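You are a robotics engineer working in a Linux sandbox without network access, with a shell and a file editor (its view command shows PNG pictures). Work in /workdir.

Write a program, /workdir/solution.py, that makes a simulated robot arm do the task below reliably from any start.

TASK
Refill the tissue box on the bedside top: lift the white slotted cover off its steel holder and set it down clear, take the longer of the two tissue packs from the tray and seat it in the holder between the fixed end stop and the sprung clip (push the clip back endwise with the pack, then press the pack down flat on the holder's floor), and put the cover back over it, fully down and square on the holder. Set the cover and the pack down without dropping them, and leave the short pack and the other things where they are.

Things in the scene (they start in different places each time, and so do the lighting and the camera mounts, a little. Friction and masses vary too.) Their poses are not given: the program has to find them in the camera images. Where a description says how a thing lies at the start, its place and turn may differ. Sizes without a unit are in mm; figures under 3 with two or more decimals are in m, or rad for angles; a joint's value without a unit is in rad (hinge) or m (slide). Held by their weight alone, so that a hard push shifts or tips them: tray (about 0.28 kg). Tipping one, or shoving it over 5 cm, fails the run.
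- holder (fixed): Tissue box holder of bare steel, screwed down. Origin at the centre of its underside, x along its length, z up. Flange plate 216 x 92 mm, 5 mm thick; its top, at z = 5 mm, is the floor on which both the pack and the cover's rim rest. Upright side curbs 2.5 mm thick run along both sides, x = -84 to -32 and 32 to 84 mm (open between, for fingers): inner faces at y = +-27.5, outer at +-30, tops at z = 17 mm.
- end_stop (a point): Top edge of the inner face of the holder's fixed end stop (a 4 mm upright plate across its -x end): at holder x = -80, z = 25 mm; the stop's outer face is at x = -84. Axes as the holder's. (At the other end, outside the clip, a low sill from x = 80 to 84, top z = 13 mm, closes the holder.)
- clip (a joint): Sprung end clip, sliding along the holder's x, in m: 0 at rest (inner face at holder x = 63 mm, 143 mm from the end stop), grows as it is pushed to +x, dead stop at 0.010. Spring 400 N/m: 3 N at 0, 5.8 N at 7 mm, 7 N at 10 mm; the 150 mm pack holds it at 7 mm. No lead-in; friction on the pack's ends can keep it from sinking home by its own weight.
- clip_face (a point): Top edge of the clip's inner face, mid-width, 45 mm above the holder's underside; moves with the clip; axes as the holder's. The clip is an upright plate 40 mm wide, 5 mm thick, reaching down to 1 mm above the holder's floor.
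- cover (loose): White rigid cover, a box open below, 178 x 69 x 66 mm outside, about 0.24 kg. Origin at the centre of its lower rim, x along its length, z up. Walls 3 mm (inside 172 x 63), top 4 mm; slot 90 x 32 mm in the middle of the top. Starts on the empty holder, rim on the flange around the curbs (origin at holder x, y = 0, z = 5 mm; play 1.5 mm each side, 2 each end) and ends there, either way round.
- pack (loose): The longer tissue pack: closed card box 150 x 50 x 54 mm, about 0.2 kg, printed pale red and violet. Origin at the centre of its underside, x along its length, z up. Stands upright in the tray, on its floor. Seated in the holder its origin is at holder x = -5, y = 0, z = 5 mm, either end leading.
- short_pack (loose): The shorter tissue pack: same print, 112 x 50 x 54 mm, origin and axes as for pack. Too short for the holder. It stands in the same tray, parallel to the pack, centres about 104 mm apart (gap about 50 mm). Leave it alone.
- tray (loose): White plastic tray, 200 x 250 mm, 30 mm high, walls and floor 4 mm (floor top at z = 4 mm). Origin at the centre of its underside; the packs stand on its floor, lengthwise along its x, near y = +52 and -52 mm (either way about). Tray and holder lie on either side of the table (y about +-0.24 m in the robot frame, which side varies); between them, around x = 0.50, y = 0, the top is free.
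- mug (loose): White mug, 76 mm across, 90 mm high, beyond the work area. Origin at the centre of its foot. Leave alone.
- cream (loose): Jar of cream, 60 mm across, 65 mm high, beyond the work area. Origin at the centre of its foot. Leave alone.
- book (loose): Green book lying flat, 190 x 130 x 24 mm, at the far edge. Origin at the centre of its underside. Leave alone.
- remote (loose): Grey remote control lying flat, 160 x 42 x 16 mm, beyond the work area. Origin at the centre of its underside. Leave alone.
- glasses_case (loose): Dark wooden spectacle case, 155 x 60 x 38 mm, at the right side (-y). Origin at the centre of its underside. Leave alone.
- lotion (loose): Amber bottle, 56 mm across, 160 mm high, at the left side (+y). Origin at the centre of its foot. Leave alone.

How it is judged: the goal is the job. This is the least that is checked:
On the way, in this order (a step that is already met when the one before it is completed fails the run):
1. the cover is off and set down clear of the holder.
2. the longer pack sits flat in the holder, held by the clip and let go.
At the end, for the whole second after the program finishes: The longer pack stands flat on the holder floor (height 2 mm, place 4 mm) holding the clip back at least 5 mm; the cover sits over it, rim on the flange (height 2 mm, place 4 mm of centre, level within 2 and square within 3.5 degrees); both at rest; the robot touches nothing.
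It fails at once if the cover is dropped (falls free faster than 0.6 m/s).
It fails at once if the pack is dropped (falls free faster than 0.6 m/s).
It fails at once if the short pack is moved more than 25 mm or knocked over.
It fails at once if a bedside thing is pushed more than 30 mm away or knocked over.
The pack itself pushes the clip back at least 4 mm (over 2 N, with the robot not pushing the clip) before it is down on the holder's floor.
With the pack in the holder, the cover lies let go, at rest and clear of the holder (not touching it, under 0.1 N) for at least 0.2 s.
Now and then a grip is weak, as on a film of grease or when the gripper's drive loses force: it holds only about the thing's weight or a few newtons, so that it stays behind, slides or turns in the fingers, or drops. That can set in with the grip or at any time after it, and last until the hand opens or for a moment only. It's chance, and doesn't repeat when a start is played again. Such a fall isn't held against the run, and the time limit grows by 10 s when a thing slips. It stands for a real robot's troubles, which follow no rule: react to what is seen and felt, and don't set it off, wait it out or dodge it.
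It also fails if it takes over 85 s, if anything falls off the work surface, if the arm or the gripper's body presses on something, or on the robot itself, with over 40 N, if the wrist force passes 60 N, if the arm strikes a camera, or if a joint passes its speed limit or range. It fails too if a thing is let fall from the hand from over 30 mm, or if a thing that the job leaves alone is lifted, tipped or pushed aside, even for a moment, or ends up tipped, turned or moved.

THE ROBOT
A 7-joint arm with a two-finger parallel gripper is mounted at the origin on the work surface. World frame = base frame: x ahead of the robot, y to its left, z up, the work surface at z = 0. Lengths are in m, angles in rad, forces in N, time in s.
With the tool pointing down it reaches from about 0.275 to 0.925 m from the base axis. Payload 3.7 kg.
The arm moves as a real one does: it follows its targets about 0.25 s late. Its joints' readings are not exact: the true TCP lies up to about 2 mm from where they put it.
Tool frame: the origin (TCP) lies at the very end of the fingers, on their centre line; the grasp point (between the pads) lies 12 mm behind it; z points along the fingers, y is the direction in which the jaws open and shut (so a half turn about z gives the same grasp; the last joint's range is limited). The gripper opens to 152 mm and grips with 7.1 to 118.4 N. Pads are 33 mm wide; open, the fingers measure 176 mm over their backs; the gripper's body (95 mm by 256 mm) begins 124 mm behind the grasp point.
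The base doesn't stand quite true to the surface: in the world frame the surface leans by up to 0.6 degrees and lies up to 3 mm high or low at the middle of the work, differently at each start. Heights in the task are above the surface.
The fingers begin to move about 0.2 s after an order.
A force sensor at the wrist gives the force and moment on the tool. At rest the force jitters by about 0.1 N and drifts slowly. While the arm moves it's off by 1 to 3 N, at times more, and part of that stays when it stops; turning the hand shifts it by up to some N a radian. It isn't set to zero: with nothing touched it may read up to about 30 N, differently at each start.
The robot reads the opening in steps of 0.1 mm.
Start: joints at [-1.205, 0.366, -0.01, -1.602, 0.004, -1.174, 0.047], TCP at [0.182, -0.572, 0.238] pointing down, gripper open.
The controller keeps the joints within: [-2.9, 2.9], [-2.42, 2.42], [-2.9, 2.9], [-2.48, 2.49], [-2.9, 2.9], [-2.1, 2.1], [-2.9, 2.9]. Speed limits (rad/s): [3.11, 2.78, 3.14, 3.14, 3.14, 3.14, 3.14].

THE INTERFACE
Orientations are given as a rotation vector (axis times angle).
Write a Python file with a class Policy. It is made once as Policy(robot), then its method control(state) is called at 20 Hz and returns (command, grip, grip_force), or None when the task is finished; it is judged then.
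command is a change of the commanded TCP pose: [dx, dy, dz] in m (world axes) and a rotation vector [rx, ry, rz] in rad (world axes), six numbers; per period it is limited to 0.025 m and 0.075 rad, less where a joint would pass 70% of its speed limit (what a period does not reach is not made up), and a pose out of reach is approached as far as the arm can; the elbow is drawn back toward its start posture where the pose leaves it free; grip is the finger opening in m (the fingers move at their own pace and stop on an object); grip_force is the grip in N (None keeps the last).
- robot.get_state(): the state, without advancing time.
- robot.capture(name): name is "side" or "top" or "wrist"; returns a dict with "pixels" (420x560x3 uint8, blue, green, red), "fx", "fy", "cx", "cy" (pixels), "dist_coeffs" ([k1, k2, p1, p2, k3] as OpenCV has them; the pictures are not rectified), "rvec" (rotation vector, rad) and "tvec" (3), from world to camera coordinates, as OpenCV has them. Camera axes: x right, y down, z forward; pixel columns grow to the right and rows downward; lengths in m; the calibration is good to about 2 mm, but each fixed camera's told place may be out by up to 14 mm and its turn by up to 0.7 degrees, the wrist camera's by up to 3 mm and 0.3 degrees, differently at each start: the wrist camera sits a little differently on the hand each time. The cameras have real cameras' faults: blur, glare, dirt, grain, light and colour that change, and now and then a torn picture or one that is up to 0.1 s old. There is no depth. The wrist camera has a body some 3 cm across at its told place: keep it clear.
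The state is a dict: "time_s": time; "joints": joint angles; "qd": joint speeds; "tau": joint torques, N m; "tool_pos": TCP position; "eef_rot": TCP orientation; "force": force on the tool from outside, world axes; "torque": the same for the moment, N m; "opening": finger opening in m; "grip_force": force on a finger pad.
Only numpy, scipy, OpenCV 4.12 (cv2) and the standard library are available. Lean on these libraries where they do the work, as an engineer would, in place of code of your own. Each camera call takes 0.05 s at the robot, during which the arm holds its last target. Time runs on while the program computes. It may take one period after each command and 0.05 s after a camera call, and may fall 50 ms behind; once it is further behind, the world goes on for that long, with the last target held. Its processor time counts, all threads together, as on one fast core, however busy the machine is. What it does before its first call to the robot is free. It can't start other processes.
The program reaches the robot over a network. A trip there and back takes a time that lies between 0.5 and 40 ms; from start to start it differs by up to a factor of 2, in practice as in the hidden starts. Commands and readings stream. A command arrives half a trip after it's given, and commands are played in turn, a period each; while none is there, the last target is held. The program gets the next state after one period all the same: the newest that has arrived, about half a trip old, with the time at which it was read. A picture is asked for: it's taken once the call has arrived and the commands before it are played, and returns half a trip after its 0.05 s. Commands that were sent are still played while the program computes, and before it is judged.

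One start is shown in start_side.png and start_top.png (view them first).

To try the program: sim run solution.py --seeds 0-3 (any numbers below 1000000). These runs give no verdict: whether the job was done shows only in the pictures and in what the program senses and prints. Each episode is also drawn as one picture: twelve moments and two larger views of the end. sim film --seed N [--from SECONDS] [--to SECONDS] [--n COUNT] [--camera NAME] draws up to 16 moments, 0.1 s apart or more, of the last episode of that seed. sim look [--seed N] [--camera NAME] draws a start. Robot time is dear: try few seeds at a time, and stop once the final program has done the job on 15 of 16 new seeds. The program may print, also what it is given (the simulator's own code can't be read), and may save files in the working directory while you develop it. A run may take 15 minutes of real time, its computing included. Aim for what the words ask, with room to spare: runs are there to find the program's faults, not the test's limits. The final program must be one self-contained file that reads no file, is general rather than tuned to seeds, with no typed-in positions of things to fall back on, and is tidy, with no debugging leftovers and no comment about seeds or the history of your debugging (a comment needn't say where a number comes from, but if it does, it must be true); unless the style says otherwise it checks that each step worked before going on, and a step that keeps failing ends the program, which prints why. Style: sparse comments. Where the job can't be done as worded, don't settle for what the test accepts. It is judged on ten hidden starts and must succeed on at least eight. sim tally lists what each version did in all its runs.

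View /workdir/start_side.png

View /workdir/start_top.png

```bash
cd /workdir; ls -la; sim --help; sim run --help; sim look --help; sim film --help; nproc; python3 -V
```

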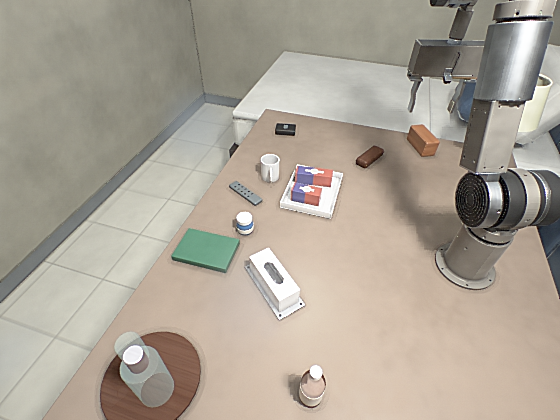

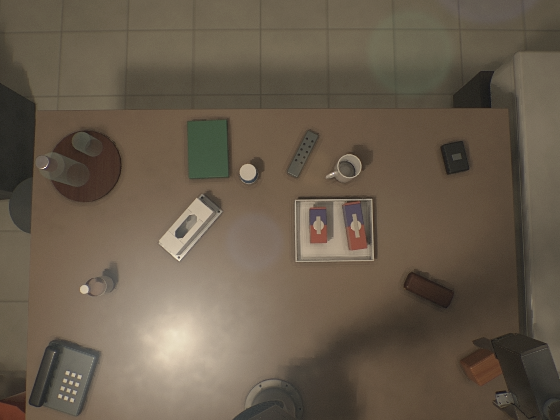

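```text
total 588
drwxr-xr-x  3 agent agent   4096 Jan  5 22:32 .
drwxr-xr-x 23 root  root    4096 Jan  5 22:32 ..
drwxr-xr-x  2 agent agent   4096 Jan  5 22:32 pics
-rw-r--r--  1 agent agent 304373 Jan  1  1970 start_side.png
-rw-r--r--  1 agent agent 279260 Jan  1  1970 start_top.png
usage: sim [-h] {run,look,film,tally} ...

positional arguments:
  {run,look,film,tally}

options:
  -h, --help            show this help message and exit
usage: sim run [-h] [--seeds SEEDS] [--film] program

positional arguments:
  program

options:
  -h, --help     show this help message and exit
  --seeds SEEDS
  --film
usage: sim look [-h] [--seed SEED] [--camera CAMERA]

options:
  -h, --help       show this help message and exit
  --seed SEED
  --camera CAMERA
usage: sim film [-h] [--seed SEED] [--from START] [--to STOP] [--n N]
                [--camera CAMERA]

options:
  -h, --help       show this help message and exit
  --seed SEED
  --from START
  --to STOP
  --n N
  --camera CAMERA
4
Python 3.13.15
```

```bash
cd /workdir; for s in 1 2 3 4 5 6; do sim look --seed $s --camera top; done; sim look --seed 1 --camera wrist; sim look --seed 1; ls pics; sim tally; python3 -c "import cv2,scipy,numpy;print(cv2.__version__,scipy.__version__,numpy.__version__)"; python3 -c "import matplotlib"
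```

```text
picture: /workdir/pics/look_1.png
picture: /workdir/pics/look_2.png
picture: /workdir/pics/look_3.png
picture: /workdir/pics/look_4.png
picture: /workdir/pics/look_5.png
picture: /workdir/pics/look_6.png
picture: /workdir/pics/look_7.png
picture: /workdir/pics/look_8.png
look_1.png
look_2.png
look_3.png
look_4.png
look_5.png
look_6.png
look_7.png
look_8.png
no runs yet
4.12.0 1.16.1 2.3.5
Traceback (most recent call last):
  File "<string>", line 1, in <module>
    import matplotlib
ModuleNotFoundError: No module named 'matplotlib'
```

```bash
cd /workdir; python3 -c "
import cv2,numpy as np
im=[cv2.imread(f'pics/look_{i}.png') for i in range(1,9)]
print([i.shape for i in im])
cv2.imwrite('m.png',np.vstack([np.hstack(im[0:3]),np.hstack(im[3:6])]))
"
```

View /workdir/m.png

View /workdir/pics/look_7.png

View /workdir/pics/look_8.png

```text
[(420, 560, 3), (420, 560, 3), (420, 560, 3), (420, 560, 3), (420, 560, 3), (420, 560, 3), (420, 560, 3), (420, 560, 3)]
```

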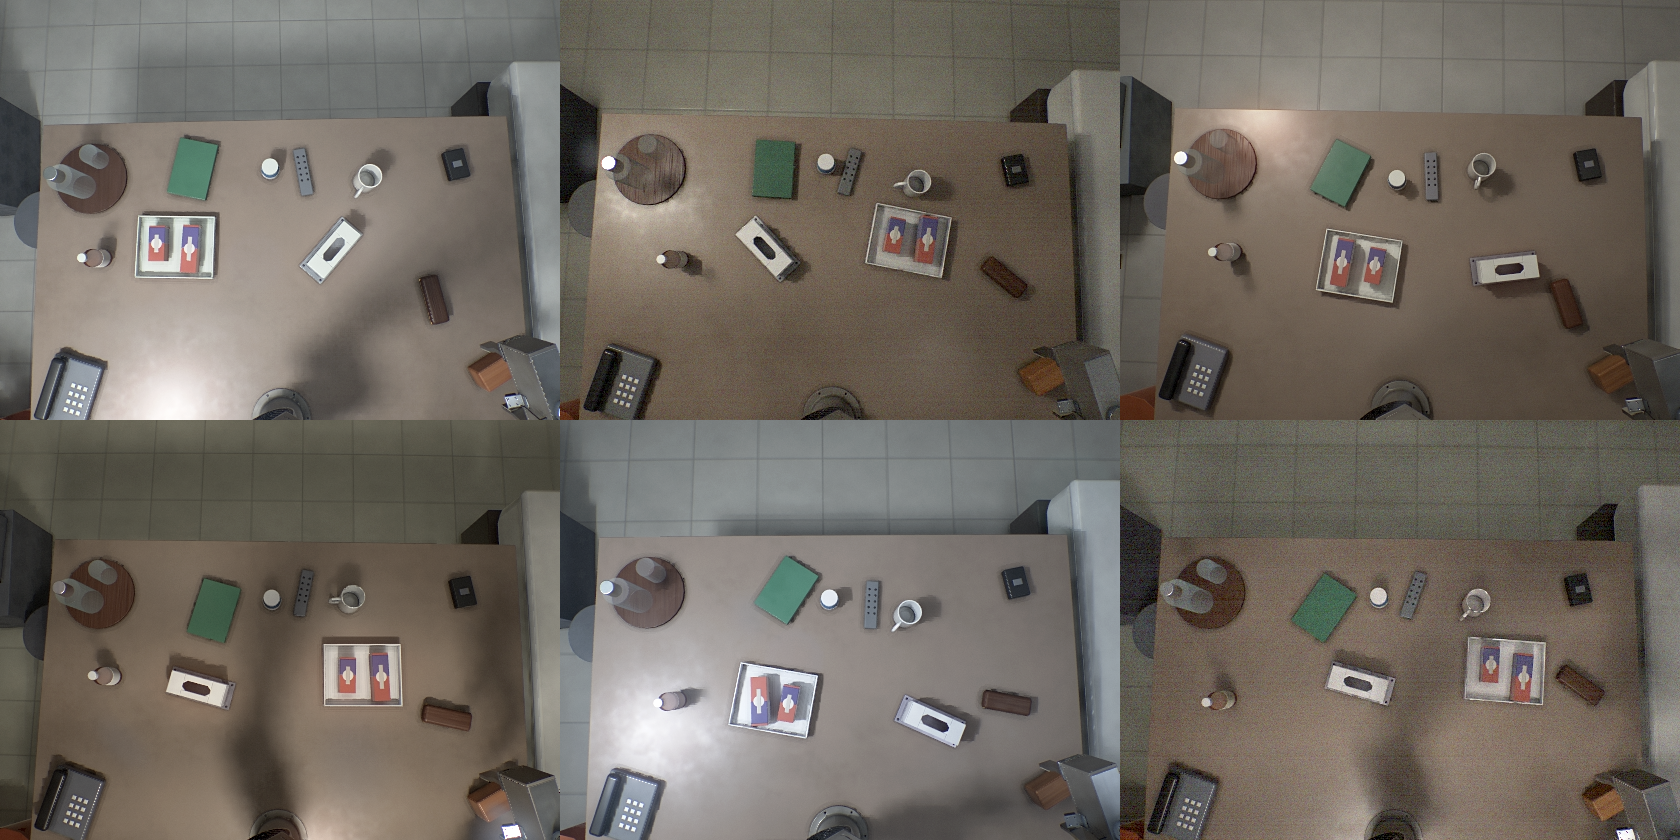

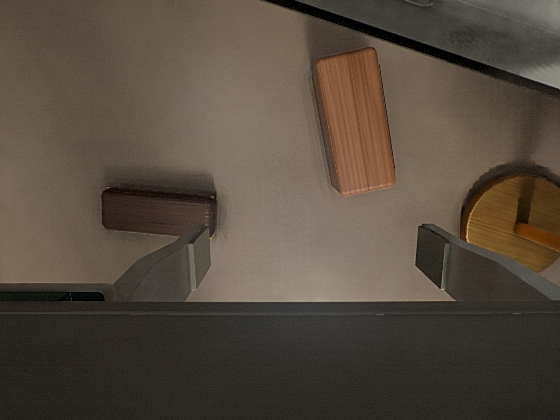

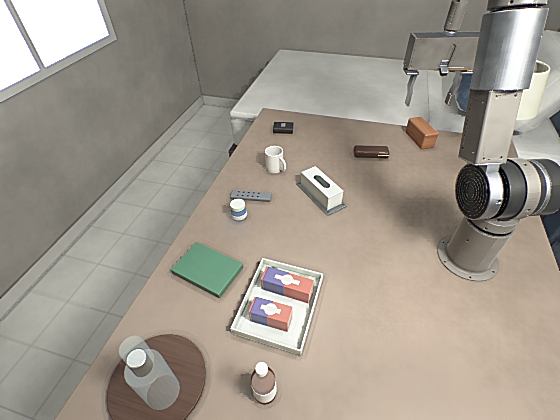

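```bash
cd /workdir; mkdir -p d; cat > probe.py <<'E'
import numpy as np, pickle, time
from scipy.spatial.transform import Rotation as R
class Policy:
    def __init__(s, robot): s.r=robot
    def control(s, st):
        np.set_printoptions(precision=4,suppress=True)
        print(st)
        out={'st':st}
        for n in ('top','side','wrist'):
            out[n]=[s.r.capture(n) for _ in range(2)]
            c=out[n][0]
            Rc=R.from_rotvec(np.ravel(c['rvec'])).as_matrix(); p=-Rc.T@np.ravel(c['tvec'])
            print(n,{k:v for k,v in c.items() if k!='pixels'},p)
        Rt=R.from_rotvec(st['eef_rot']).as_matrix()
        print(Rt, Rt.T@(p-st['tool_pos']), Rt.T@Rc.T,sep='\n')
        pickle.dump(out,open('d/probe_%d.pkl'%(time.time()*1000),'wb'))
        return None
E
sim run probe.py --seeds 1-2; ls d
```

```text
seed 1: ran (1.74 s)
  peaks (forces smoothed over 0.04 s; joint_speed as a share of its limit): {'wrist_N': 0.04, 'joint_speed': 0.0}
  printed:
    {'time_s': 0.0, 'joints': array([-1.2052,  0.3669, -0.01  , -1.6026,  0.004 , -1.1737,  0.0468]), 'qd': array([-0.0025, -0.0002,  0.0032,  0.0022,  0.0017,  0.0027,  0.0014]), 'tau': array([  0.3281, -66.3705,  -2.1575,  28.7941,  -1.0518,   0.0275,
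             0.054 ]), 'tool_pos': array([ 0.1817, -0.5713,  0.2378]), 'eef_rot': array([-2.535 ,  1.854 ,  0.0019]), 'force': array([ 1.4264, -9.0845, -4.1219]), 'torque': array([ 0.0268, -0.0177,  0.026 ]), 'grip_force': 0.0, 'opening': 0.15246}
    top {'fx': 405.2241666666667, 'fy': 405.0491666666667, 'cx': 279.6808333333333, 'cy': 214.36499999999998, 'dist_coeffs': array([-0.0074, -0.0532, -0.0006,  0.    ,  0.0362]), 'rvec': array([ 2.1397, -2.1836,  0.1109]), 'tvec': array([0.0232, 0.6304, 1.2696])} [0.4882 0.0028 1.331 ]
    side {'fx': 334.5125, 'fy': 334.5125, 'cx': 280.72499999999997, 'cy': 208.45000000000002, 'dist_coeffs': array([0., 0., 0., 0., 0.]), 'rvec': array([ 0.3876, -2.7735,  1.1582]), 'tvec': array([0.6077, 0.1623, 1.1014])} [0.3961 0.8103 0.8918]
    wrist {'fx': 343.595, 'fy': 343.1575, 'cx': 286.42125000000004, 'cy': 212.9825, 'dist_coeffs': array([-0.0549,  0.0611, -0.    ,  0.001 , -0.0206]), 'rvec': array([-0.4746,  3.0564,  0.3196]), 'tvec': array([0.0208, 0.56  , 0.6091])} [ 0.2243 -0.6359  0.48  ]
    [[ 0.303  -0.953  -0.0004]
     [-0.953  -0.303   0.0015]
     [-0.0015 -0.     -1.    ]]
    [ 0.0741 -0.021  -0.2423]
    [[ 0.0002 -0.9787 -0.2054]
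     [ 1.      0.0002  0.0003]
     [-0.0003 -0.2054  0.9787]]
seed 2: ran (1.73 s)
  peaks (forces smoothed over 0.04 s; joint_speed as a share of its limit): {'wrist_N': 0.05, 'joint_speed': 0.0}
  printed:
    {'time_s': 0.0, 'joints': array([-1.2052,  0.3669, -0.01  , -1.6026,  0.004 , -1.1737,  0.0468]), 'qd': array([ 0.0018,  0.0011,  0.0018, -0.0024,  0.0013,  0.0013,  0.0004]), 'tau': array([ -0.3135, -66.1642,  -2.5269,  21.3513,  -1.1467,   0.0201,
            -0.0095]), 'tool_pos': array([ 0.1817, -0.5713,  0.2378]), 'eef_rot': array([-2.5351,  1.8539,  0.0019]), 'force': array([ -0.3703,  -3.4728, -13.7155]), 'torque': array([ 0.0707, -0.2028,  0.0477]), 'grip_force': 0.0, 'opening': 0.15246}
    top {'fx': 405.2241666666667, 'fy': 405.0491666666667, 'cx': 279.6808333333333, 'cy': 214.36499999999998, 'dist_coeffs': array([-0.0074, -0.0532, -0.0006,  0.    ,  0.0362]), 'rvec': array([ 2.1819, -2.1513,  0.1447]), 'tvec': array([-0.0209,  0.6493,  1.2752])} [0.4932 0.0059 1.3434]
    side {'fx': 334.5125, 'fy': 334.5125, 'cx': 280.72499999999997, 'cy': 208.45000000000002, 'dist_coeffs': array([0., 0., 0., 0., 0.]), 'rvec': array([ 0.437 , -2.7547,  1.1416]), 'tvec': array([0.6266, 0.1873, 1.1063])} [0.3856 0.8123 0.9182]
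    wrist {'fx': 343.595, 'fy': 343.1575, 'cx': 286.42125000000004, 'cy': 212.9825, 'dist_coeffs': array([-0.0549,  0.0611, -0.    ,  0.001 , -0.0206]), 'rvec': array([-0.4746,  3.0564,  0.3196]), 'tvec': array([0.0208, 0.56  , 0.6091])} [ 0.2243 -0.6359  0.48  ]
    [[ 0.3031 -0.953  -0.0004]
     [-0.953  -0.3031  0.0015]
     [-0.0015 -0.0001 -1.    ]]
    [ 0.0741 -0.021  -0.2423]
    [[ 0.0002 -0.9787 -0.2054]
     [ 1.      0.0001  0.0003]
     [-0.0003 -0.2054  0.9787]]
2 run
probe_1799188449305.pkl
probe_1799188449340.pkl
```

```bash
cd /workdir; cat > v0.py <<'E'
import numpy as np, cv2, pickle, time
from scipy.spatial.transform import Rotation as R
def K(c): return np.array([[c['fx'],0,c['cx']],[0,c['fy'],c['cy']],[0,0,1.]])
def proj(c,P): return cv2.projectPoints(np.asarray(P,float).reshape(-1,3),np.array(c['rvec']),np.array(c['tvec']),K(c),np.array(c['dist_coeffs']))[0][:,0]
def fproj(c,P):
    X=P@R.from_rotvec(c['rvec']).as_matrix().T+c['tvec']; x=X[...,0]/X[...,2]; y=X[...,1]/X[...,2]
    k1,k2,p1,p2,k3=c['dist_coeffs']; r=x*x+y*y; g=1+r*(k1+r*(k2+r*k3))
    return np.stack([c['fx']*(x*g+2*p1*x*y+p2*(r+2*x*x))+c['cx'],c['fy']*(y*g+p1*(r+2*y*y)+2*p2*x*y)+c['cy']],-1)
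def ortho(c,ctr,half,z,res):
    xs=np.arange(-half[0],half[0],res)+ctr[0]; ys=np.arange(-half[1],half[1],res)+ctr[1]
    X,Y=np.meshgrid(xs,ys); uv=fproj(c,np.stack([X,Y,0*X+z],-1)).astype(np.float32)
    return cv2.remap(c['pixels'],uv,None,cv2.INTER_LINEAR).astype(np.float32),xs,ys
def cover(c,ctr,half,res,angs):
    o,xs,ys=ortho(c,ctr,half,.071,res); g=o.min(2); n=int(.11/res); X,Y=np.meshgrid(*[np.arange(-n,n+1)*res]*2); best=(-1,)
    for a in angs:
        u=np.abs(X*np.cos(a)+Y*np.sin(a)); v=np.abs(-X*np.sin(a)+Y*np.cos(a))
        top=(u<.089)&(v<.0345); slot=(u<.043)&(v<.015); ring=(u<.1)&(v<.046)&~top; top&=~slot
        T=(top/top.sum()-.5*slot/slot.sum()-.5*ring/ring.sum()).astype(np.float32)
        _,m,_,l=cv2.minMaxLoc(cv2.matchTemplate(g,T,cv2.TM_CCORR))
        if m>best[0]: best=(m,xs[l[0]+n],ys[l[1]+n],a)
    return best
def pack(c,ctr,half,res,angs):
    o,xs,ys=ortho(c,ctr,half,.058,res); L=np.log(o+8); red=L[...,2]-L[...,1]; vio=L[...,0]-L[...,1]
    red=np.clip((red-.35)/.2,0,1); vio=np.clip((vio-.1)/.2,0,1); n=int(.09/res); X,Y=np.meshgrid(*[np.arange(-n,n+1)*res]*2); best=(-1,)
    for a in angs:
        u=(X*np.cos(a)+Y*np.sin(a)); v=np.abs(-X*np.sin(a)+Y*np.cos(a))
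        A=((u>0)&(u<.075)&(v<.025)).astype(np.float32); B=A[::-1,::-1].copy()
        s=cv2.matchTemplate(vio,A/A.sum(),cv2.TM_CCORR)*cv2.matchTemplate(red,B/B.sum(),cv2.TM_CCORR)
        _,m,_,l=cv2.minMaxLoc(s)
        if m>best[0]: best=(m,xs[l[0]+n],ys[l[1]+n],a)
    return best
def down(y): return R.from_euler('xz',[np.pi,y])
def near(a,ref): return ref+(a-ref+np.pi/2)%np.pi-np.pi/2
class Policy:
    def __init__(s,r): s.r=r; s.g=s.run(); s.log=[]; s.pics=[]; s.grip=.152; s.f=40; s.p=None
    def control(s,st):
        s.st=st
        if s.p is None: s.p=np.array(st['tool_pos']); s.R=R.from_rotvec(st['eef_rot'])
        p,Rr=s.p.copy(),s.R
        try: next(s.g)
        except StopIteration:
            pickle.dump((s.log,s.pics),open('d/v0_%d.pkl'%(time.time()*1000),'wb')); return None
        s.log.append(dict(st,cmd=s.p.copy(),cr=s.R.as_rotvec()))
        return np.r_[s.p-p,(s.R*Rr.inv()).as_rotvec()],s.grip,s.f
    def cap(s,n,tag):
        c=s.r.capture(n); s.pics.append((tag,n,c,s.st)); return c
    def move(s,p,y,v=.3,wait=10):
        p0,R0=s.p.copy(),s.R; d=np.array(p)-p0; w=(down(y)*R0.inv()).as_rotvec()
        n=int(max(np.linalg.norm(d)/v*1.6,np.linalg.norm(w)/1.2*1.6,.5)*20)
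        for i in range(1,n+1):
            k=.5-.5*np.cos(np.pi*i/n); s.p=p0+k*d; s.R=R.from_rotvec(k*w)*R0; yield
        for i in range(wait): yield
    def run(s):
        c=s.cap('top','start'); s.cap('side','start')
        cv=cover(c,(.5,0),(.28,.5),.003,np.radians(range(0,180,5))); pk=pack(c,(.5,0),(.28,.5),.003,np.radians(range(0,360,10))); print(cv,pk)
        yield
        P=np.array(pk[1:3]); py=near(pk[3],np.arctan2(P[1],P[0])); e=np.array([np.cos(py),np.sin(py)])
        yield from s.move([.45,-.25,.22],-.5,wait=0)
        yield from s.move([*(P-.04*e),.18],py); s.cap('wrist','pack')
        yield from s.move([*(P-.06*e),.10],py); s.cap('wrist','pack')
        C=np.array(cv[1:3]); y=near(cv[3],np.arctan2(C[1],C[0])); e=np.array([np.cos(y),np.sin(y)])
        yield from s.move([*(C-.05*e),.18],y); s.cap('wrist','cover')
        yield from s.move([*(C-.065*e),.11],y); c=s.cap('wrist','cover')
        cv=cover(c,C,(.14,.14),.001,y+np.radians(np.arange(-6,6,.5))); print(cv); C=np.array(cv[1:3]); y=cv[3]
        s.grip=.1
        yield from s.move([*C,.10],y); s.cap('wrist','cover')
        yield from s.move([*C,.035],y,.1); s.cap('wrist','cover')
        s.grip=0
        for i in range(30): yield
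        s.cap('wrist','cover')
        yield from s.move([*C,.11],y,.06); s.cap('wrist','held')
        Q=np.array([.40,(C[1]+P[1])/2+.02*np.sign(C[1])])
        yield from s.move([*Q,.11],y); s.cap('wrist','held')
        yield from s.move([*Q,.042],y,.1); f0=s.st['force'][2]
        while s.st['force'][2]-f0<6 and s.p[2]>.015: s.p=s.p-[0,0,.0004]; yield
        for i in range(15): yield
        s.grip=.1
        for i in range(25): yield
        s.cap('wrist','park')
        yield from s.move([*Q,.12],y); s.cap('wrist','park')
        yield from s.move([*(C-.05*e),.18],y); s.cap('wrist','holder')
        yield from s.move([*(C-.06*e),.10],y); s.cap('wrist','holder');s.cap('top','holder');s.cap('side','holder')
        yield from s.move([*(C),.08],y); s.cap('wrist','holder')
        s.grip=0
        for i in range(30): yield
        s.cap('wrist','holder')
if __name__=='__main__':
    import glob
    for f in glob.glob('d/probe*'):
        c=pickle.load(open(f,'rb'))['top'][0]; t=time.time()
        print(cover(c,(.5,0),(.28,.5),.003,np.radians(range(0,180,5))),pack(c,(.5,0),(.28,.5),.003,np.radians(range(0,360,10))),time.time()-t)
    for i in range(1,7):
        c['pixels']=cv2.imread(f'pics/look_{i}.png')
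        print(np.round(cover(c,(.5,0),(.28,.5),.003,np.radians(range(0,180,5))),3),np.round(pack(c,(.5,0),(.28,.5),.003,np.radians(range(0,360,10))),3))
E
python3 v0.py
```

```text
(102.382080078125, np.float64(0.5380000000000003), np.float64(0.22300000000000064), np.float64(0.7853981633974483)) (0.3556250333786011, np.float64(0.5710000000000003), np.float64(-0.2899999999999998), np.float64(6.1086523819801535)) 0.08555150032043457
(92.43646240234375, np.float64(0.5140000000000002), np.float64(-0.1549999999999997), np.float64(2.443460952792061)) (0.19576749205589294, np.float64(0.5260000000000002), np.float64(0.2950000000000007), np.float64(0.0)) 0.06931400299072266
[92.734  0.514 -0.155  2.443] [0.193 0.526 0.295 0.   ]
[101.722   0.529   0.247   0.785] [ 0.35   0.547 -0.263  6.109]
[86.225  0.451 -0.323  1.658] [0.316 0.478 0.196 6.109]
[117.706   0.466   0.271   1.309] [ 0.37   0.487 -0.302  0.   ]
[100.943   0.349  -0.272   1.134] [0.032 0.385 0.22  1.571]
[92.297  0.478  0.145  1.309] [ 0.328  0.484 -0.371  6.109]
```

```bash
cd /workdir; sim run v0.py --seeds 2; ls d
```

```text
seed 2: stopped at 21.37 s: the force at the wrist passed 60 N (21.37 s)
  peaks (forces smoothed over 0.04 s; joint_speed as a share of its limit): {'wrist_N': 60.29, 'joint_speed': 0.2}
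  printed:
    (102.382080078125, np.float64(0.5380000000000003), np.float64(0.22300000000000064), np.float64(0.7853981633974483)) (0.3556250333786011, np.float64(0.5710000000000003), np.float64(-0.2899999999999998), np.float64(6.1086523819801535))
    (102.48634338378906, np.float64(0.5240000000000004), np.float64(0.21800000000000075), np.float64(0.7853981633974483))
seed 2 drawn, picture: /workdir/pics/film_3_2.png
1 run
probe_1799188449305.pkl
probe_1799188449340.pkl
```

View /workdir/pics/film_3_2.png

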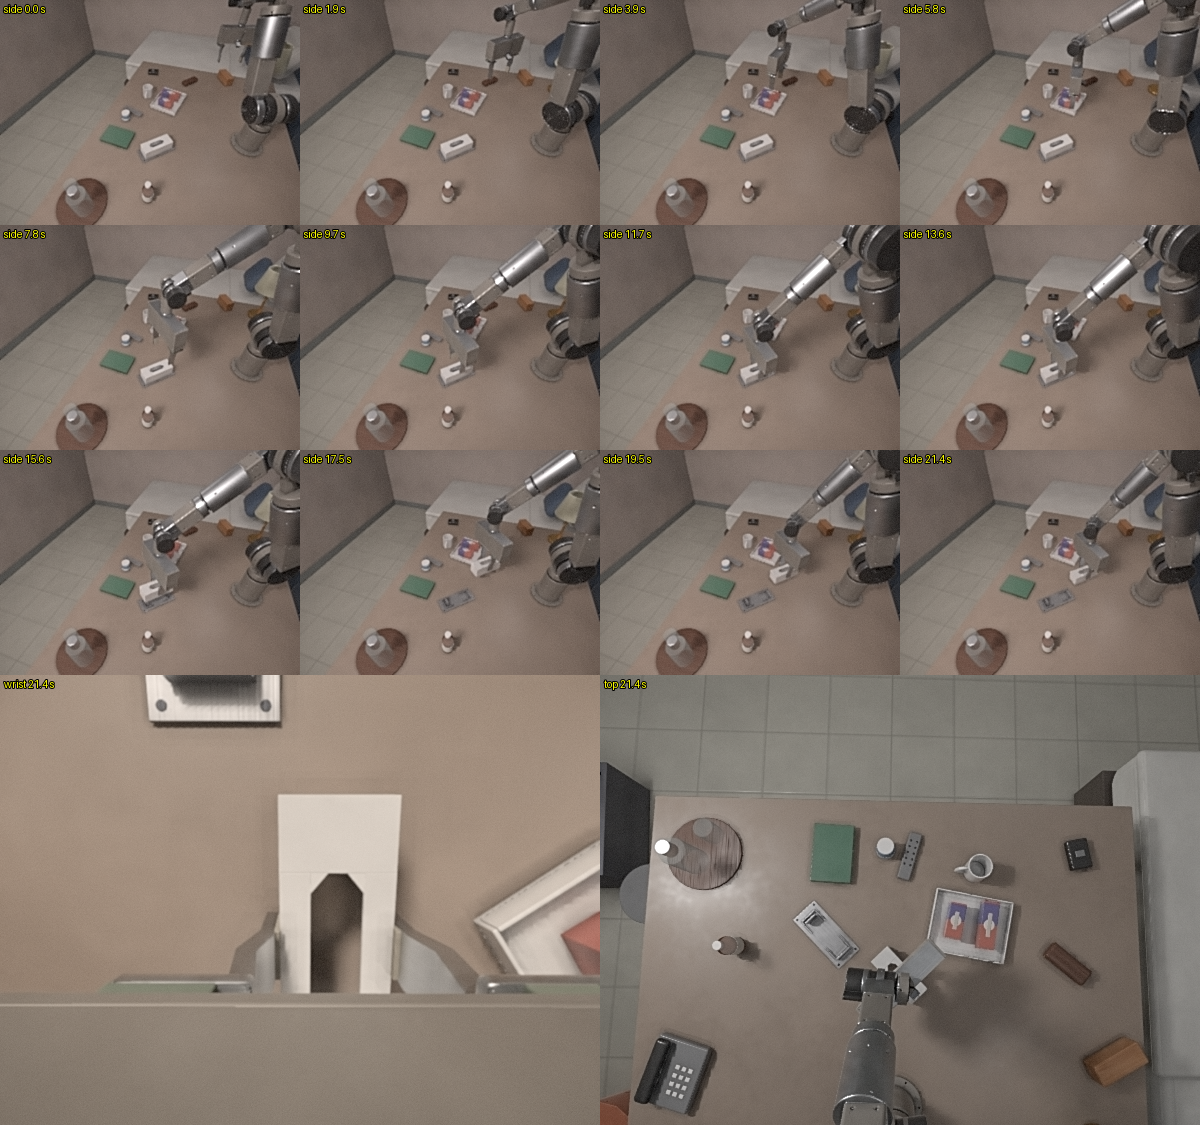

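```bash
cd /workdir; python3 - <<'E'
s=open('v0.py').read()
s=s.replace("s.log.append(dict(st,cmd=s.p.copy(),cr=s.R.as_rotvec()))","pickle.dump(dict(st,cmd=s.p.copy(),cr=s.R.as_rotvec(),g=s.grip,gf=s.f),s.fh); s.fh.flush()")
s=s.replace("s.pics.append((tag,n,c,s.st))","pickle.dump((tag,n,c,s.st),s.fh)")
s=s.replace("pickle.dump((s.log,s.pics),open('d/v0_%d.pkl'%(time.time()*1000),'wb')); ","")
s=s.replace("s.r=r;","s.r=r; s.fh=open('d/v0_%d.pkl'%(time.time()*1000),'wb');")
s=s.replace("yield from s.move([*Q,.042],y,.1); f0","s.f=10; yield from s.move([*Q,.038],y,.1); f0")
s=s.replace("s.p=s.p-[0,0,.0004]; yield","s.p=s.p-[0,0,.00025]; yield")
s=s.replace("L=np.log(o+8);","L=np.log(o+8); L-=np.median(L,(0,1))-[-.13,0,.18];")
open('v0.py','w').write(s)
E
python3 v0.py; sim run v0.py --seeds 5; ls d
```

```text
(102.382080078125, np.float64(0.5380000000000003), np.float64(0.22300000000000064), np.float64(0.7853981633974483)) (0.4143618643283844, np.float64(0.5710000000000003), np.float64(-0.2899999999999998), np.float64(6.1086523819801535)) 0.0676572322845459
(92.43646240234375, np.float64(0.5140000000000002), np.float64(-0.1549999999999997), np.float64(2.443460952792061)) (0.347931444644928, np.float64(0.5260000000000002), np.float64(0.2950000000000007), np.float64(0.0)) 0.06506037712097168
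[92.734  0.514 -0.155  2.443] [0.343 0.526 0.298 0.   ]
[101.722   0.529   0.247   0.785] [ 0.418  0.547 -0.263  6.109]
[86.225  0.451 -0.323  1.658] [0.394 0.481 0.196 6.109]
[117.706   0.466   0.271   1.309] [ 0.439  0.487 -0.302  0.   ]
[100.943   0.349  -0.272   1.134] [0.137 0.427 0.265 3.142]
[92.297  0.478  0.145  1.309] [ 0.384  0.484 -0.371  6.109]
seed 5: stopped at 14.67 s: the force at the wrist passed 60 N (14.67 s)
  peaks (forces smoothed over 0.04 s; joint_speed as a share of its limit): {'wrist_N': 60.15, 'joint_speed': 0.17}
  printed:
    (101.4916763305664, np.float64(0.3490000000000001), np.float64(-0.2929999999999998), np.float64(1.1344640137963142)) (0.11955023556947708, np.float64(0.42700000000000016), np.float64(0.24100000000000066), np.float64(3.141592653589793))
    (87.23199462890625, np.float64(0.3490000000000002), np.float64(-0.3009999999999997), np.float64(-1.980948701013564))
seed 5 drawn, picture: /workdir/pics/film_4_5.png
1 run
probe_1799188449305.pkl
probe_1799188449340.pkl
v0_1799188674967.pkl
```

View /workdir/pics/film_4_5.png

```bash
cd /workdir; cat > ld.py <<'E'
import pickle,numpy as np,cv2
np.set_printoptions(precision=2,suppress=True,linewidth=200)
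def load(f):
    log=[];pics=[];fh=open(f,'rb')
    while 1:
        try: o=pickle.load(fh)
        except Exception: break
        (log if isinstance(o,dict) else pics).append(o)
    return log,pics
def sheet(ims,f='m.png',w=3):
    ims=list(ims)
    while len(ims)%w: ims.append(0*ims[0])
    cv2.imwrite(f,np.vstack([np.hstack(ims[i:i+w]) for i in range(0,len(ims),w)]))
E
python3 -c "
from ld import *
import glob
log,pics=load(glob.glob('d/v0*')[0])
sheet([p[2]['pixels'] for p in pics])
for l in log[:60:3]+log[-60:]: print('%.2f'%l['time_s'],l['cmd']*1e3,(l['tool_pos']-l['cmd'])*1e3,l['force'],l['torque'],l['opening'],round(l['grip_force'],1))
"
```

View /workdir/m.png

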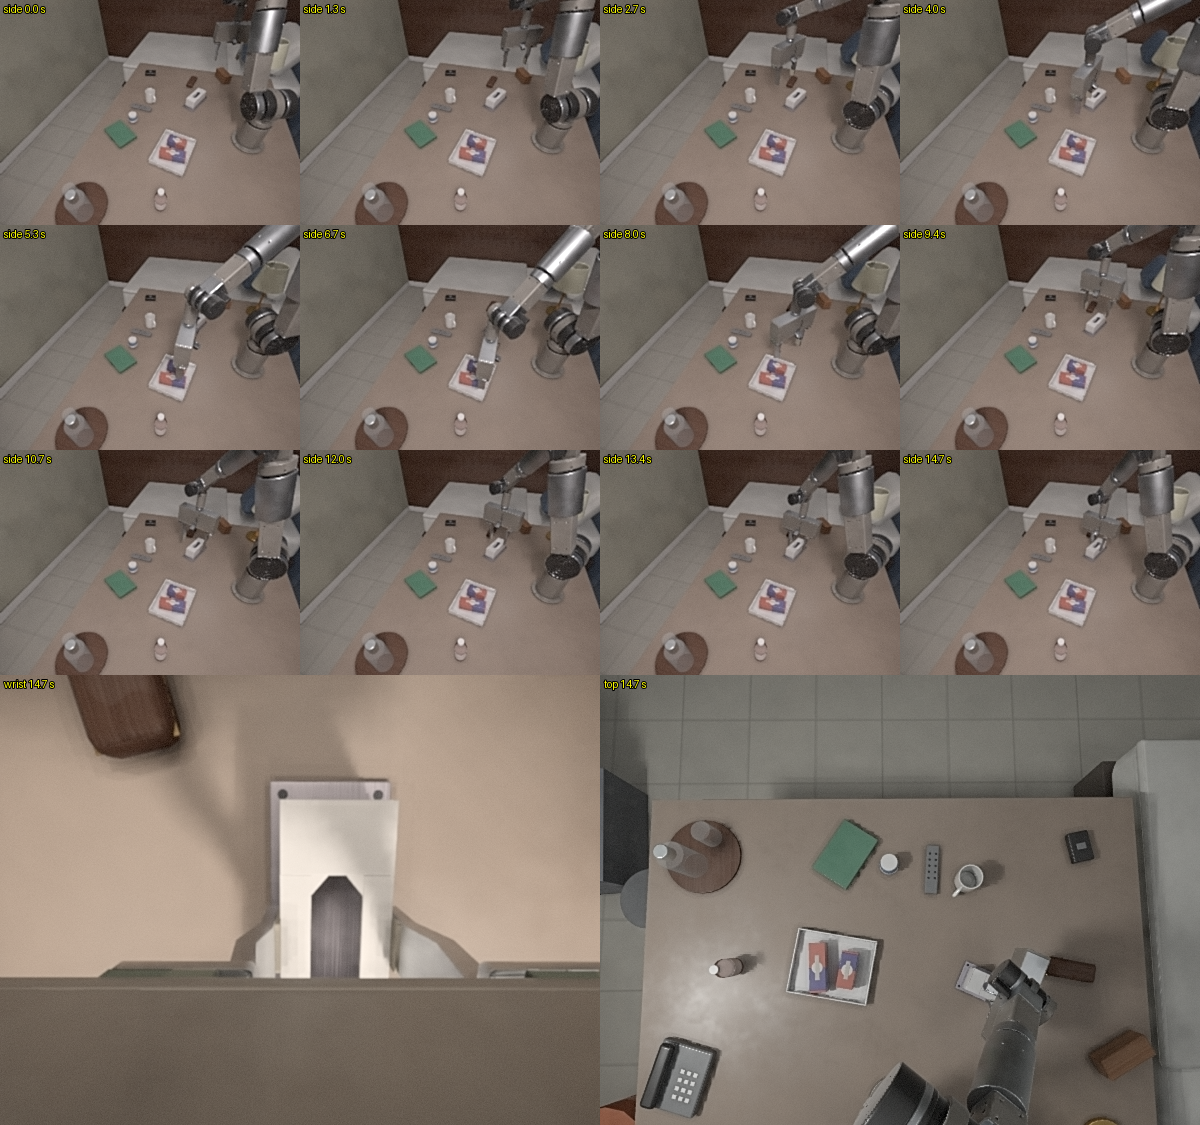

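```text
0.00 [ 181.71 -571.27  237.76] [0. 0. 0.] [  2.19 -11.23  -2.19] [-0.76 -0.08 -0.35] 0.15246 0.0
0.32 [ 184.78 -567.6   237.56] [-3.06 -3.69  0.22] [  2.27 -11.35  -2.21] [-0.75 -0.08 -0.35] 0.15246 0.0
0.47 [ 193.83 -556.76  236.96] [-12.12 -14.53   0.8 ] [  1.99 -11.35  -2.23] [-0.77 -0.08 -0.36] 0.152196 0.0
0.62 [ 208.47 -539.23  235.99] [-25.85 -29.46   0.88] [  0.88 -11.57  -2.28] [-0.79  0.03 -0.37] 0.152064 0.0
0.77 [ 228.01 -515.83  234.69] [-36.7  -42.15   1.41] [  1.43 -11.81  -3.04] [-0.84 -0.01 -0.36] 0.152064 0.0
0.92 [ 251.57 -487.62  233.13] [-44.61 -53.7    3.32] [  1.43 -11.43  -2.34] [-0.85 -0.03 -0.33] 0.152064 0.0
1.07 [ 278.06 -455.89  231.38] [-51.63 -63.22   4.39] [ -0.17 -11.43  -1.6 ] [-0.84 -0.05 -0.32] 0.152064 0.0
1.22 [ 306.29 -422.1   229.51] [-56.78 -70.03   4.9 ] [  0.09 -11.11  -1.32] [-0.83 -0.06 -0.3 ] 0.152064 0.0
1.37 [ 334.95 -387.78  227.62] [-59.65 -73.82   5.24] [  2.24 -11.98  -2.84] [-0.81 -0.07 -0.27] 0.152064 0.0
1.52 [ 362.73 -354.5   225.78] [-59.85 -74.25   5.39] [  2.01 -12.63  -2.32] [-0.81 -0.09 -0.23] 0.152064 0.0
1.67 [ 388.38 -323.79  224.08] [-57.37 -71.23   5.32] [  2.5  -10.66  -3.19] [-0.79 -0.08 -0.18] 0.152064 0.0
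1.82 [ 410.71 -297.05  222.6 ] [-52.28 -64.88   4.99] [  1.84 -12.38  -2.19] [-0.81 -0.09 -0.14] 0.152064 0.0
1.97 [ 428.7  -275.5   221.41] [-44.78 -55.45   4.46] [  1.6  -12.19  -1.32] [-0.78 -0.1  -0.1 ] 0.152064 0.0
2.12 [ 441.54 -260.13  220.56] [-35.19 -43.35   3.85] [  2.15 -11.83  -2.33] [-0.78 -0.12 -0.07] 0.152064 0.0
2.27 [ 448.63 -251.64  220.09] [-24.02 -29.2    4.15] [  1.59 -11.71  -2.09] [-0.76 -0.17 -0.05] 0.152064 0.0
2.42 [ 449.94 -249.55  219.96] [-13.57 -14.51   4.23] [  1.26 -12.69  -1.38] [-0.75 -0.14 -0.03] 0.152064 0.0
2.57 [ 449.08 -242.87  219.42] [-6.07 -9.87  1.69] [  2.1  -12.43  -2.63] [-0.8  -0.08  0.01] 0.152064 0.0
2.72 [ 447.22 -228.37  218.24] [  1.07 -19.63   1.81] [  2.06 -12.35  -2.13] [-0.85 -0.18  0.01] 0.152064 0.0
2.87 [ 444.42 -206.54  216.46] [  5.84 -38.26   3.64] [  0.42 -12.46  -2.66] [-0.86 -0.05  0.  ] 0.152064 0.0
3.02 [ 440.77 -178.09  214.14] [  9.29 -54.72   3.21] [  2.45 -13.1   -2.28] [-0.92 -0.15  0.01] 0.152064 0.0
11.49 [ 349. -301.  100.] [16.05 46.34  6.34] [  3.61 -10.15  -1.96] [-0.67 -0.15 -0.47] 0.11457600000000001 0.0
11.54 [ 349. -301.  100.] [10.85 39.25  4.24] [  2.88 -11.79  -2.37] [-0.67 -0.1  -0.48] 0.10533600000000001 0.0
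11.59 [ 349. -301.  100.] [ 6.26 31.73  2.48] [  3.52 -10.36  -2.3 ] [-0.69 -0.04 -0.46] 0.10190400000000001 0.0
11.64 [ 349. -301.  100.] [ 2.79 24.24  1.15] [  3.24 -12.13  -1.5 ] [-0.83 -0.07 -0.46] 0.10071600000000001 0.0
11.69 [ 349. -301.  100.] [ 0.07 17.9   0.11] [  2.53 -12.95  -1.43] [-0.85 -0.07 -0.46] 0.10018800000000001 0.0
11.74 [ 349. -301.  100.] [-1.78 13.05 -0.57] [  2.55 -12.72  -3.64] [-0.83 -0.01 -0.48] 0.100056 0.0
11.79 [ 349. -301.  100.] [-2.32  9.31 -0.74] [  1.97 -12.46  -2.33] [-0.83 -0.05 -0.48] 0.100056 0.0
11.84 [ 349. -301.  100.] [-2.03  6.6  -0.59] [  3.96 -11.6   -2.03] [-0.71 -0.16 -0.48] 0.100056 0.0
11.89 [ 349. -301.  100.] [-1.7   4.4  -0.28] [  3.34 -12.48  -1.89] [-0.78 -0.11 -0.47] 0.100056 0.0
11.94 [ 349. -301.  100.] [-1.26  2.98 -0.05] [  3.58 -11.56  -2.29] [-0.74 -0.13 -0.47] 0.100056 0.0
11.99 [ 349. -301.  100.] [-0.93  2.12  0.02] [  3.6  -11.4   -2.04] [-0.74 -0.13 -0.46] 0.100056 0.0
12.04 [ 349.  -301.    99.6] [-0.67  1.55  0.41] [  3.41 -11.19  -2.22] [-0.71 -0.13 -0.49] 0.100056 0.0
12.19 [ 349.   -301.     98.41] [-0.31  0.69  1.27] [  3.7  -11.25  -2.15] [-0.71 -0.13 -0.47] 0.100056 0.0
12.24 [ 349.   -301.     96.46] [-0.19  0.5   3.13] [  3.46 -11.35  -1.95] [-0.72 -0.12 -0.48] 0.100056 0.0
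12.29 [ 349.   -301.     93.79] [-0.13  0.3   5.72] [  3.15 -11.21  -2.09] [-0.72 -0.12 -0.49] 0.100056 0.0
12.34 [ 349.   -301.     90.48] [-0.    0.04  8.96] [  3.19 -11.24  -2.22] [-0.7  -0.09 -0.46] 0.100056 0.0
12.39 [ 349.  -301.    86.6] [ 0.39 -0.37 12.76] [  3.5  -11.48  -2.14] [-0.7  -0.09 -0.49] 0.100056 0.0
12.44 [ 349.   -301.     82.25] [ 1.12 -1.03 16.99] [  3.19 -11.13  -2.22] [-0.71 -0.08 -0.48] 0.100056 0.0
12.49 [ 349.   -301.     77.54] [ 2.3  -1.9  21.54] [  3.01 -10.98  -1.87] [-0.68 -0.08 -0.46] 0.100056 0.0
12.54 [ 349.   -301.     72.58] [ 3.95 -3.12 26.31] [  3.3  -11.44  -1.9 ] [-0.68 -0.05 -0.49] 0.100056 0.0
12.59 [ 349.  -301.    67.5] [ 5.46 -4.35 30.37] [  4.23 -12.05  -0.69] [-0.76 -0.2  -0.48] 0.100056 0.0
12.64 [ 349.   -301.     62.42] [ 5.43 -4.57 32.79] [  4.06 -12.32  -1.52] [-0.73 -0.16 -0.49] 0.100056 0.0
12.69 [ 349.   -301.     57.46] [ 4.38 -4.13 33.81] [  3.38 -11.4   -1.81] [-0.69 -0.11 -0.47] 0.100056 0.0
12.74 [ 349.   -301.     52.75] [ 3.07 -3.62 33.86] [  3.61 -10.66  -2.05] [-0.66 -0.09 -0.48] 0.100056 0.0
12.79 [ 349.  -301.    48.4] [ 1.9  -3.29 33.2 ] [  3.49 -11.55  -1.6 ] [-0.67 -0.12 -0.47] 0.100056 0.0
12.84 [ 349.   -301.     44.52] [ 0.95 -3.16 31.94] [  3.27 -10.85  -2.39] [-0.67 -0.1  -0.48] 0.100056 0.0
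12.89 [ 349.   -301.     41.21] [ 0.37 -2.9  30.07] [  3.26 -11.9   -2.6 ] [-0.72 -0.09 -0.48] 0.100056 0.0
12.94 [ 349.   -301.     38.54] [ 0.18 -2.31 27.58] [  3.43 -11.75  -2.6 ] [-0.7  -0.13 -0.48] 0.100056 0.0
12.99 [ 349.   -301.     36.59] [ 0.07 -1.82 24.59] [  2.35 -11.24  -2.67] [-0.7  -0.12 -0.48] 0.100056 0.0
13.04 [ 349.  -301.    35.4] [-0.02 -1.49 21.12] [  2.94 -11.27  -2.67] [-0.7  -0.11 -0.48] 0.100056 0.0
13.09 [ 349. -301.   35.] [-0.1  -1.21 17.21] [  3.4  -10.76  -2.48] [-0.71 -0.11 -0.48] 0.100056 0.0
13.14 [ 349. -301.   35.] [-0.14 -1.02 13.37] [  3.19 -10.98  -2.77] [-0.72 -0.12 -0.49] 0.100056 0.0
13.19 [ 349. -301.   35.] [-0.19 -0.84 10.02] [  3.08 -11.06  -3.28] [-0.7  -0.13 -0.48] 0.100056 0.0
13.24 [ 349. -301.   35.] [-0.22 -0.73  7.28] [  3.41 -11.2   -3.08] [-0.71 -0.12 -0.49] 0.100056 0.0
13.29 [ 349. -301.   35.] [-0.24 -0.64  5.17] [  3.11 -11.13  -2.85] [-0.72 -0.13 -0.48] 0.100056 0.0
13.34 [ 349. -301.   35.] [-0.23 -0.58  3.68] [  3.55 -11.24  -2.53] [-0.71 -0.14 -0.49] 0.100056 0.0
13.39 [ 349. -301.   35.] [-0.12 -0.56  2.73] [  3.16 -11.73  -2.38] [-0.72 -0.11 -0.49] 0.100056 0.0
13.44 [ 349. -301.   35.] [ 0.03 -0.54  2.12] [  3.47 -11.59  -2.32] [-0.72 -0.12 -0.48] 0.100056 0.0
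13.49 [ 349. -301.   35.] [ 0.19 -0.48  1.76] [  3.36 -11.7   -2.32] [-0.73 -0.1  -0.48] 0.100056 0.0
13.54 [ 349. -301.   35.] [ 0.36 -0.38  1.52] [  3.23 -11.4   -2.23] [-0.72 -0.11 -0.48] 0.100056 0.0
13.59 [ 349. -301.   35.] [ 0.49 -0.25  1.33] [  3.16 -11.19  -2.09] [-0.71 -0.11 -0.49] 0.100056 0.0
13.64 [ 349. -301.   35.] [ 0.6  -0.09  1.16] [  3.27 -11.39  -2.24] [-0.72 -0.11 -0.49] 0.100056 0.0
13.78 [ 349. -301.   35.] [0.77 0.42 0.71] [  3.38 -11.44  -2.04] [-0.72 -0.12 -0.48] 0.100056 0.0
13.83 [ 349. -301.   35.] [0.81 0.58 0.58] [  3.41 -11.41  -2.17] [-0.71 -0.12 -0.49] 0.100056 0.0
13.88 [ 349. -301.   35.] [0.8  0.63 0.49] [  3.54 -10.86  -2.26] [-0.68 -0.14 -0.48] 0.100056 0.0
13.93 [ 349. -301.   35.] [0.54 0.34 0.46] [  3.83 -11.48  -2.04] [-0.71 -0.13 -0.48] 0.100056 0.0
13.98 [ 349. -301.   35.] [0.37 0.15 0.41] [  3.5  -11.56  -2.32] [-0.71 -0.12 -0.47] 0.09966000000000001 0.0
14.03 [ 349. -301.   35.] [0.25 0.03 0.35] [  3.31 -11.54  -2.32] [-0.71 -0.09 -0.49] 0.09372000000000001 0.0
14.08 [ 349. -301.   35.] [ 0.12 -0.03  0.27] [  3.32 -11.58  -2.54] [-0.72 -0.12 -0.48] 0.084348 0.0
14.13 [ 349. -301.   35.] [ 0.02 -0.08  0.18] [  3.36 -11.4   -2.53] [-0.72 -0.11 -0.5 ] 0.073656 0.0
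14.18 [ 349. -301.   35.] [ 0.04 -0.16  0.14] [  3.33 -10.95   2.44] [-0.53 -0.18 -0.5 ] 0.068904 40.0
14.23 [ 349. -301.   35.] [ 0.05 -0.17  0.12] [ 1.78 -7.21 12.78] [ 0.33  0.16 -0.48] 0.068904 39.9
14.28 [ 349. -301.   35.] [ 0.11 -0.26  0.11] [ 1.61 -6.93 16.82] [ 0.44  0.11 -0.49] 0.068904 39.9
14.33 [ 349. -301.   35.] [ 0.11 -0.26  0.09] [ 0.09 -4.41 26.  ] [ 1.04  0.42 -0.48] 0.068904 39.9
14.38 [ 349. -301.   35.] [ 0.18 -0.38  0.09] [ 0.89 -4.62 29.8 ] [ 1.06  0.28 -0.48] 0.068904 39.9
14.43 [ 349. -301.   35.] [ 0.17 -0.36  0.06] [-0.93 -2.62 36.79] [ 1.51  0.55 -0.47] 0.068904 39.9
14.48 [ 349. -301.   35.] [ 0.2  -0.39  0.05] [-2.6  -0.89 42.5 ] [ 1.8   1.01 -0.57] 0.068904 39.9
14.53 [ 349. -301.   35.] [ 0.25 -0.5   0.04] [-1.58 -0.84 47.27] [ 2.01  0.74 -0.51] 0.068904 39.9
14.58 [ 349. -301.   35.] [ 0.25 -0.51  0.02] [-1.76  0.2  52.12] [ 2.39  1.14 -0.66] 0.068904 40.0
14.63 [ 349. -301.   35.] [ 0.27 -0.58  0.  ] [-1.85  0.93 56.64] [ 2.6   1.31 -0.65] 0.068904 40.0
```

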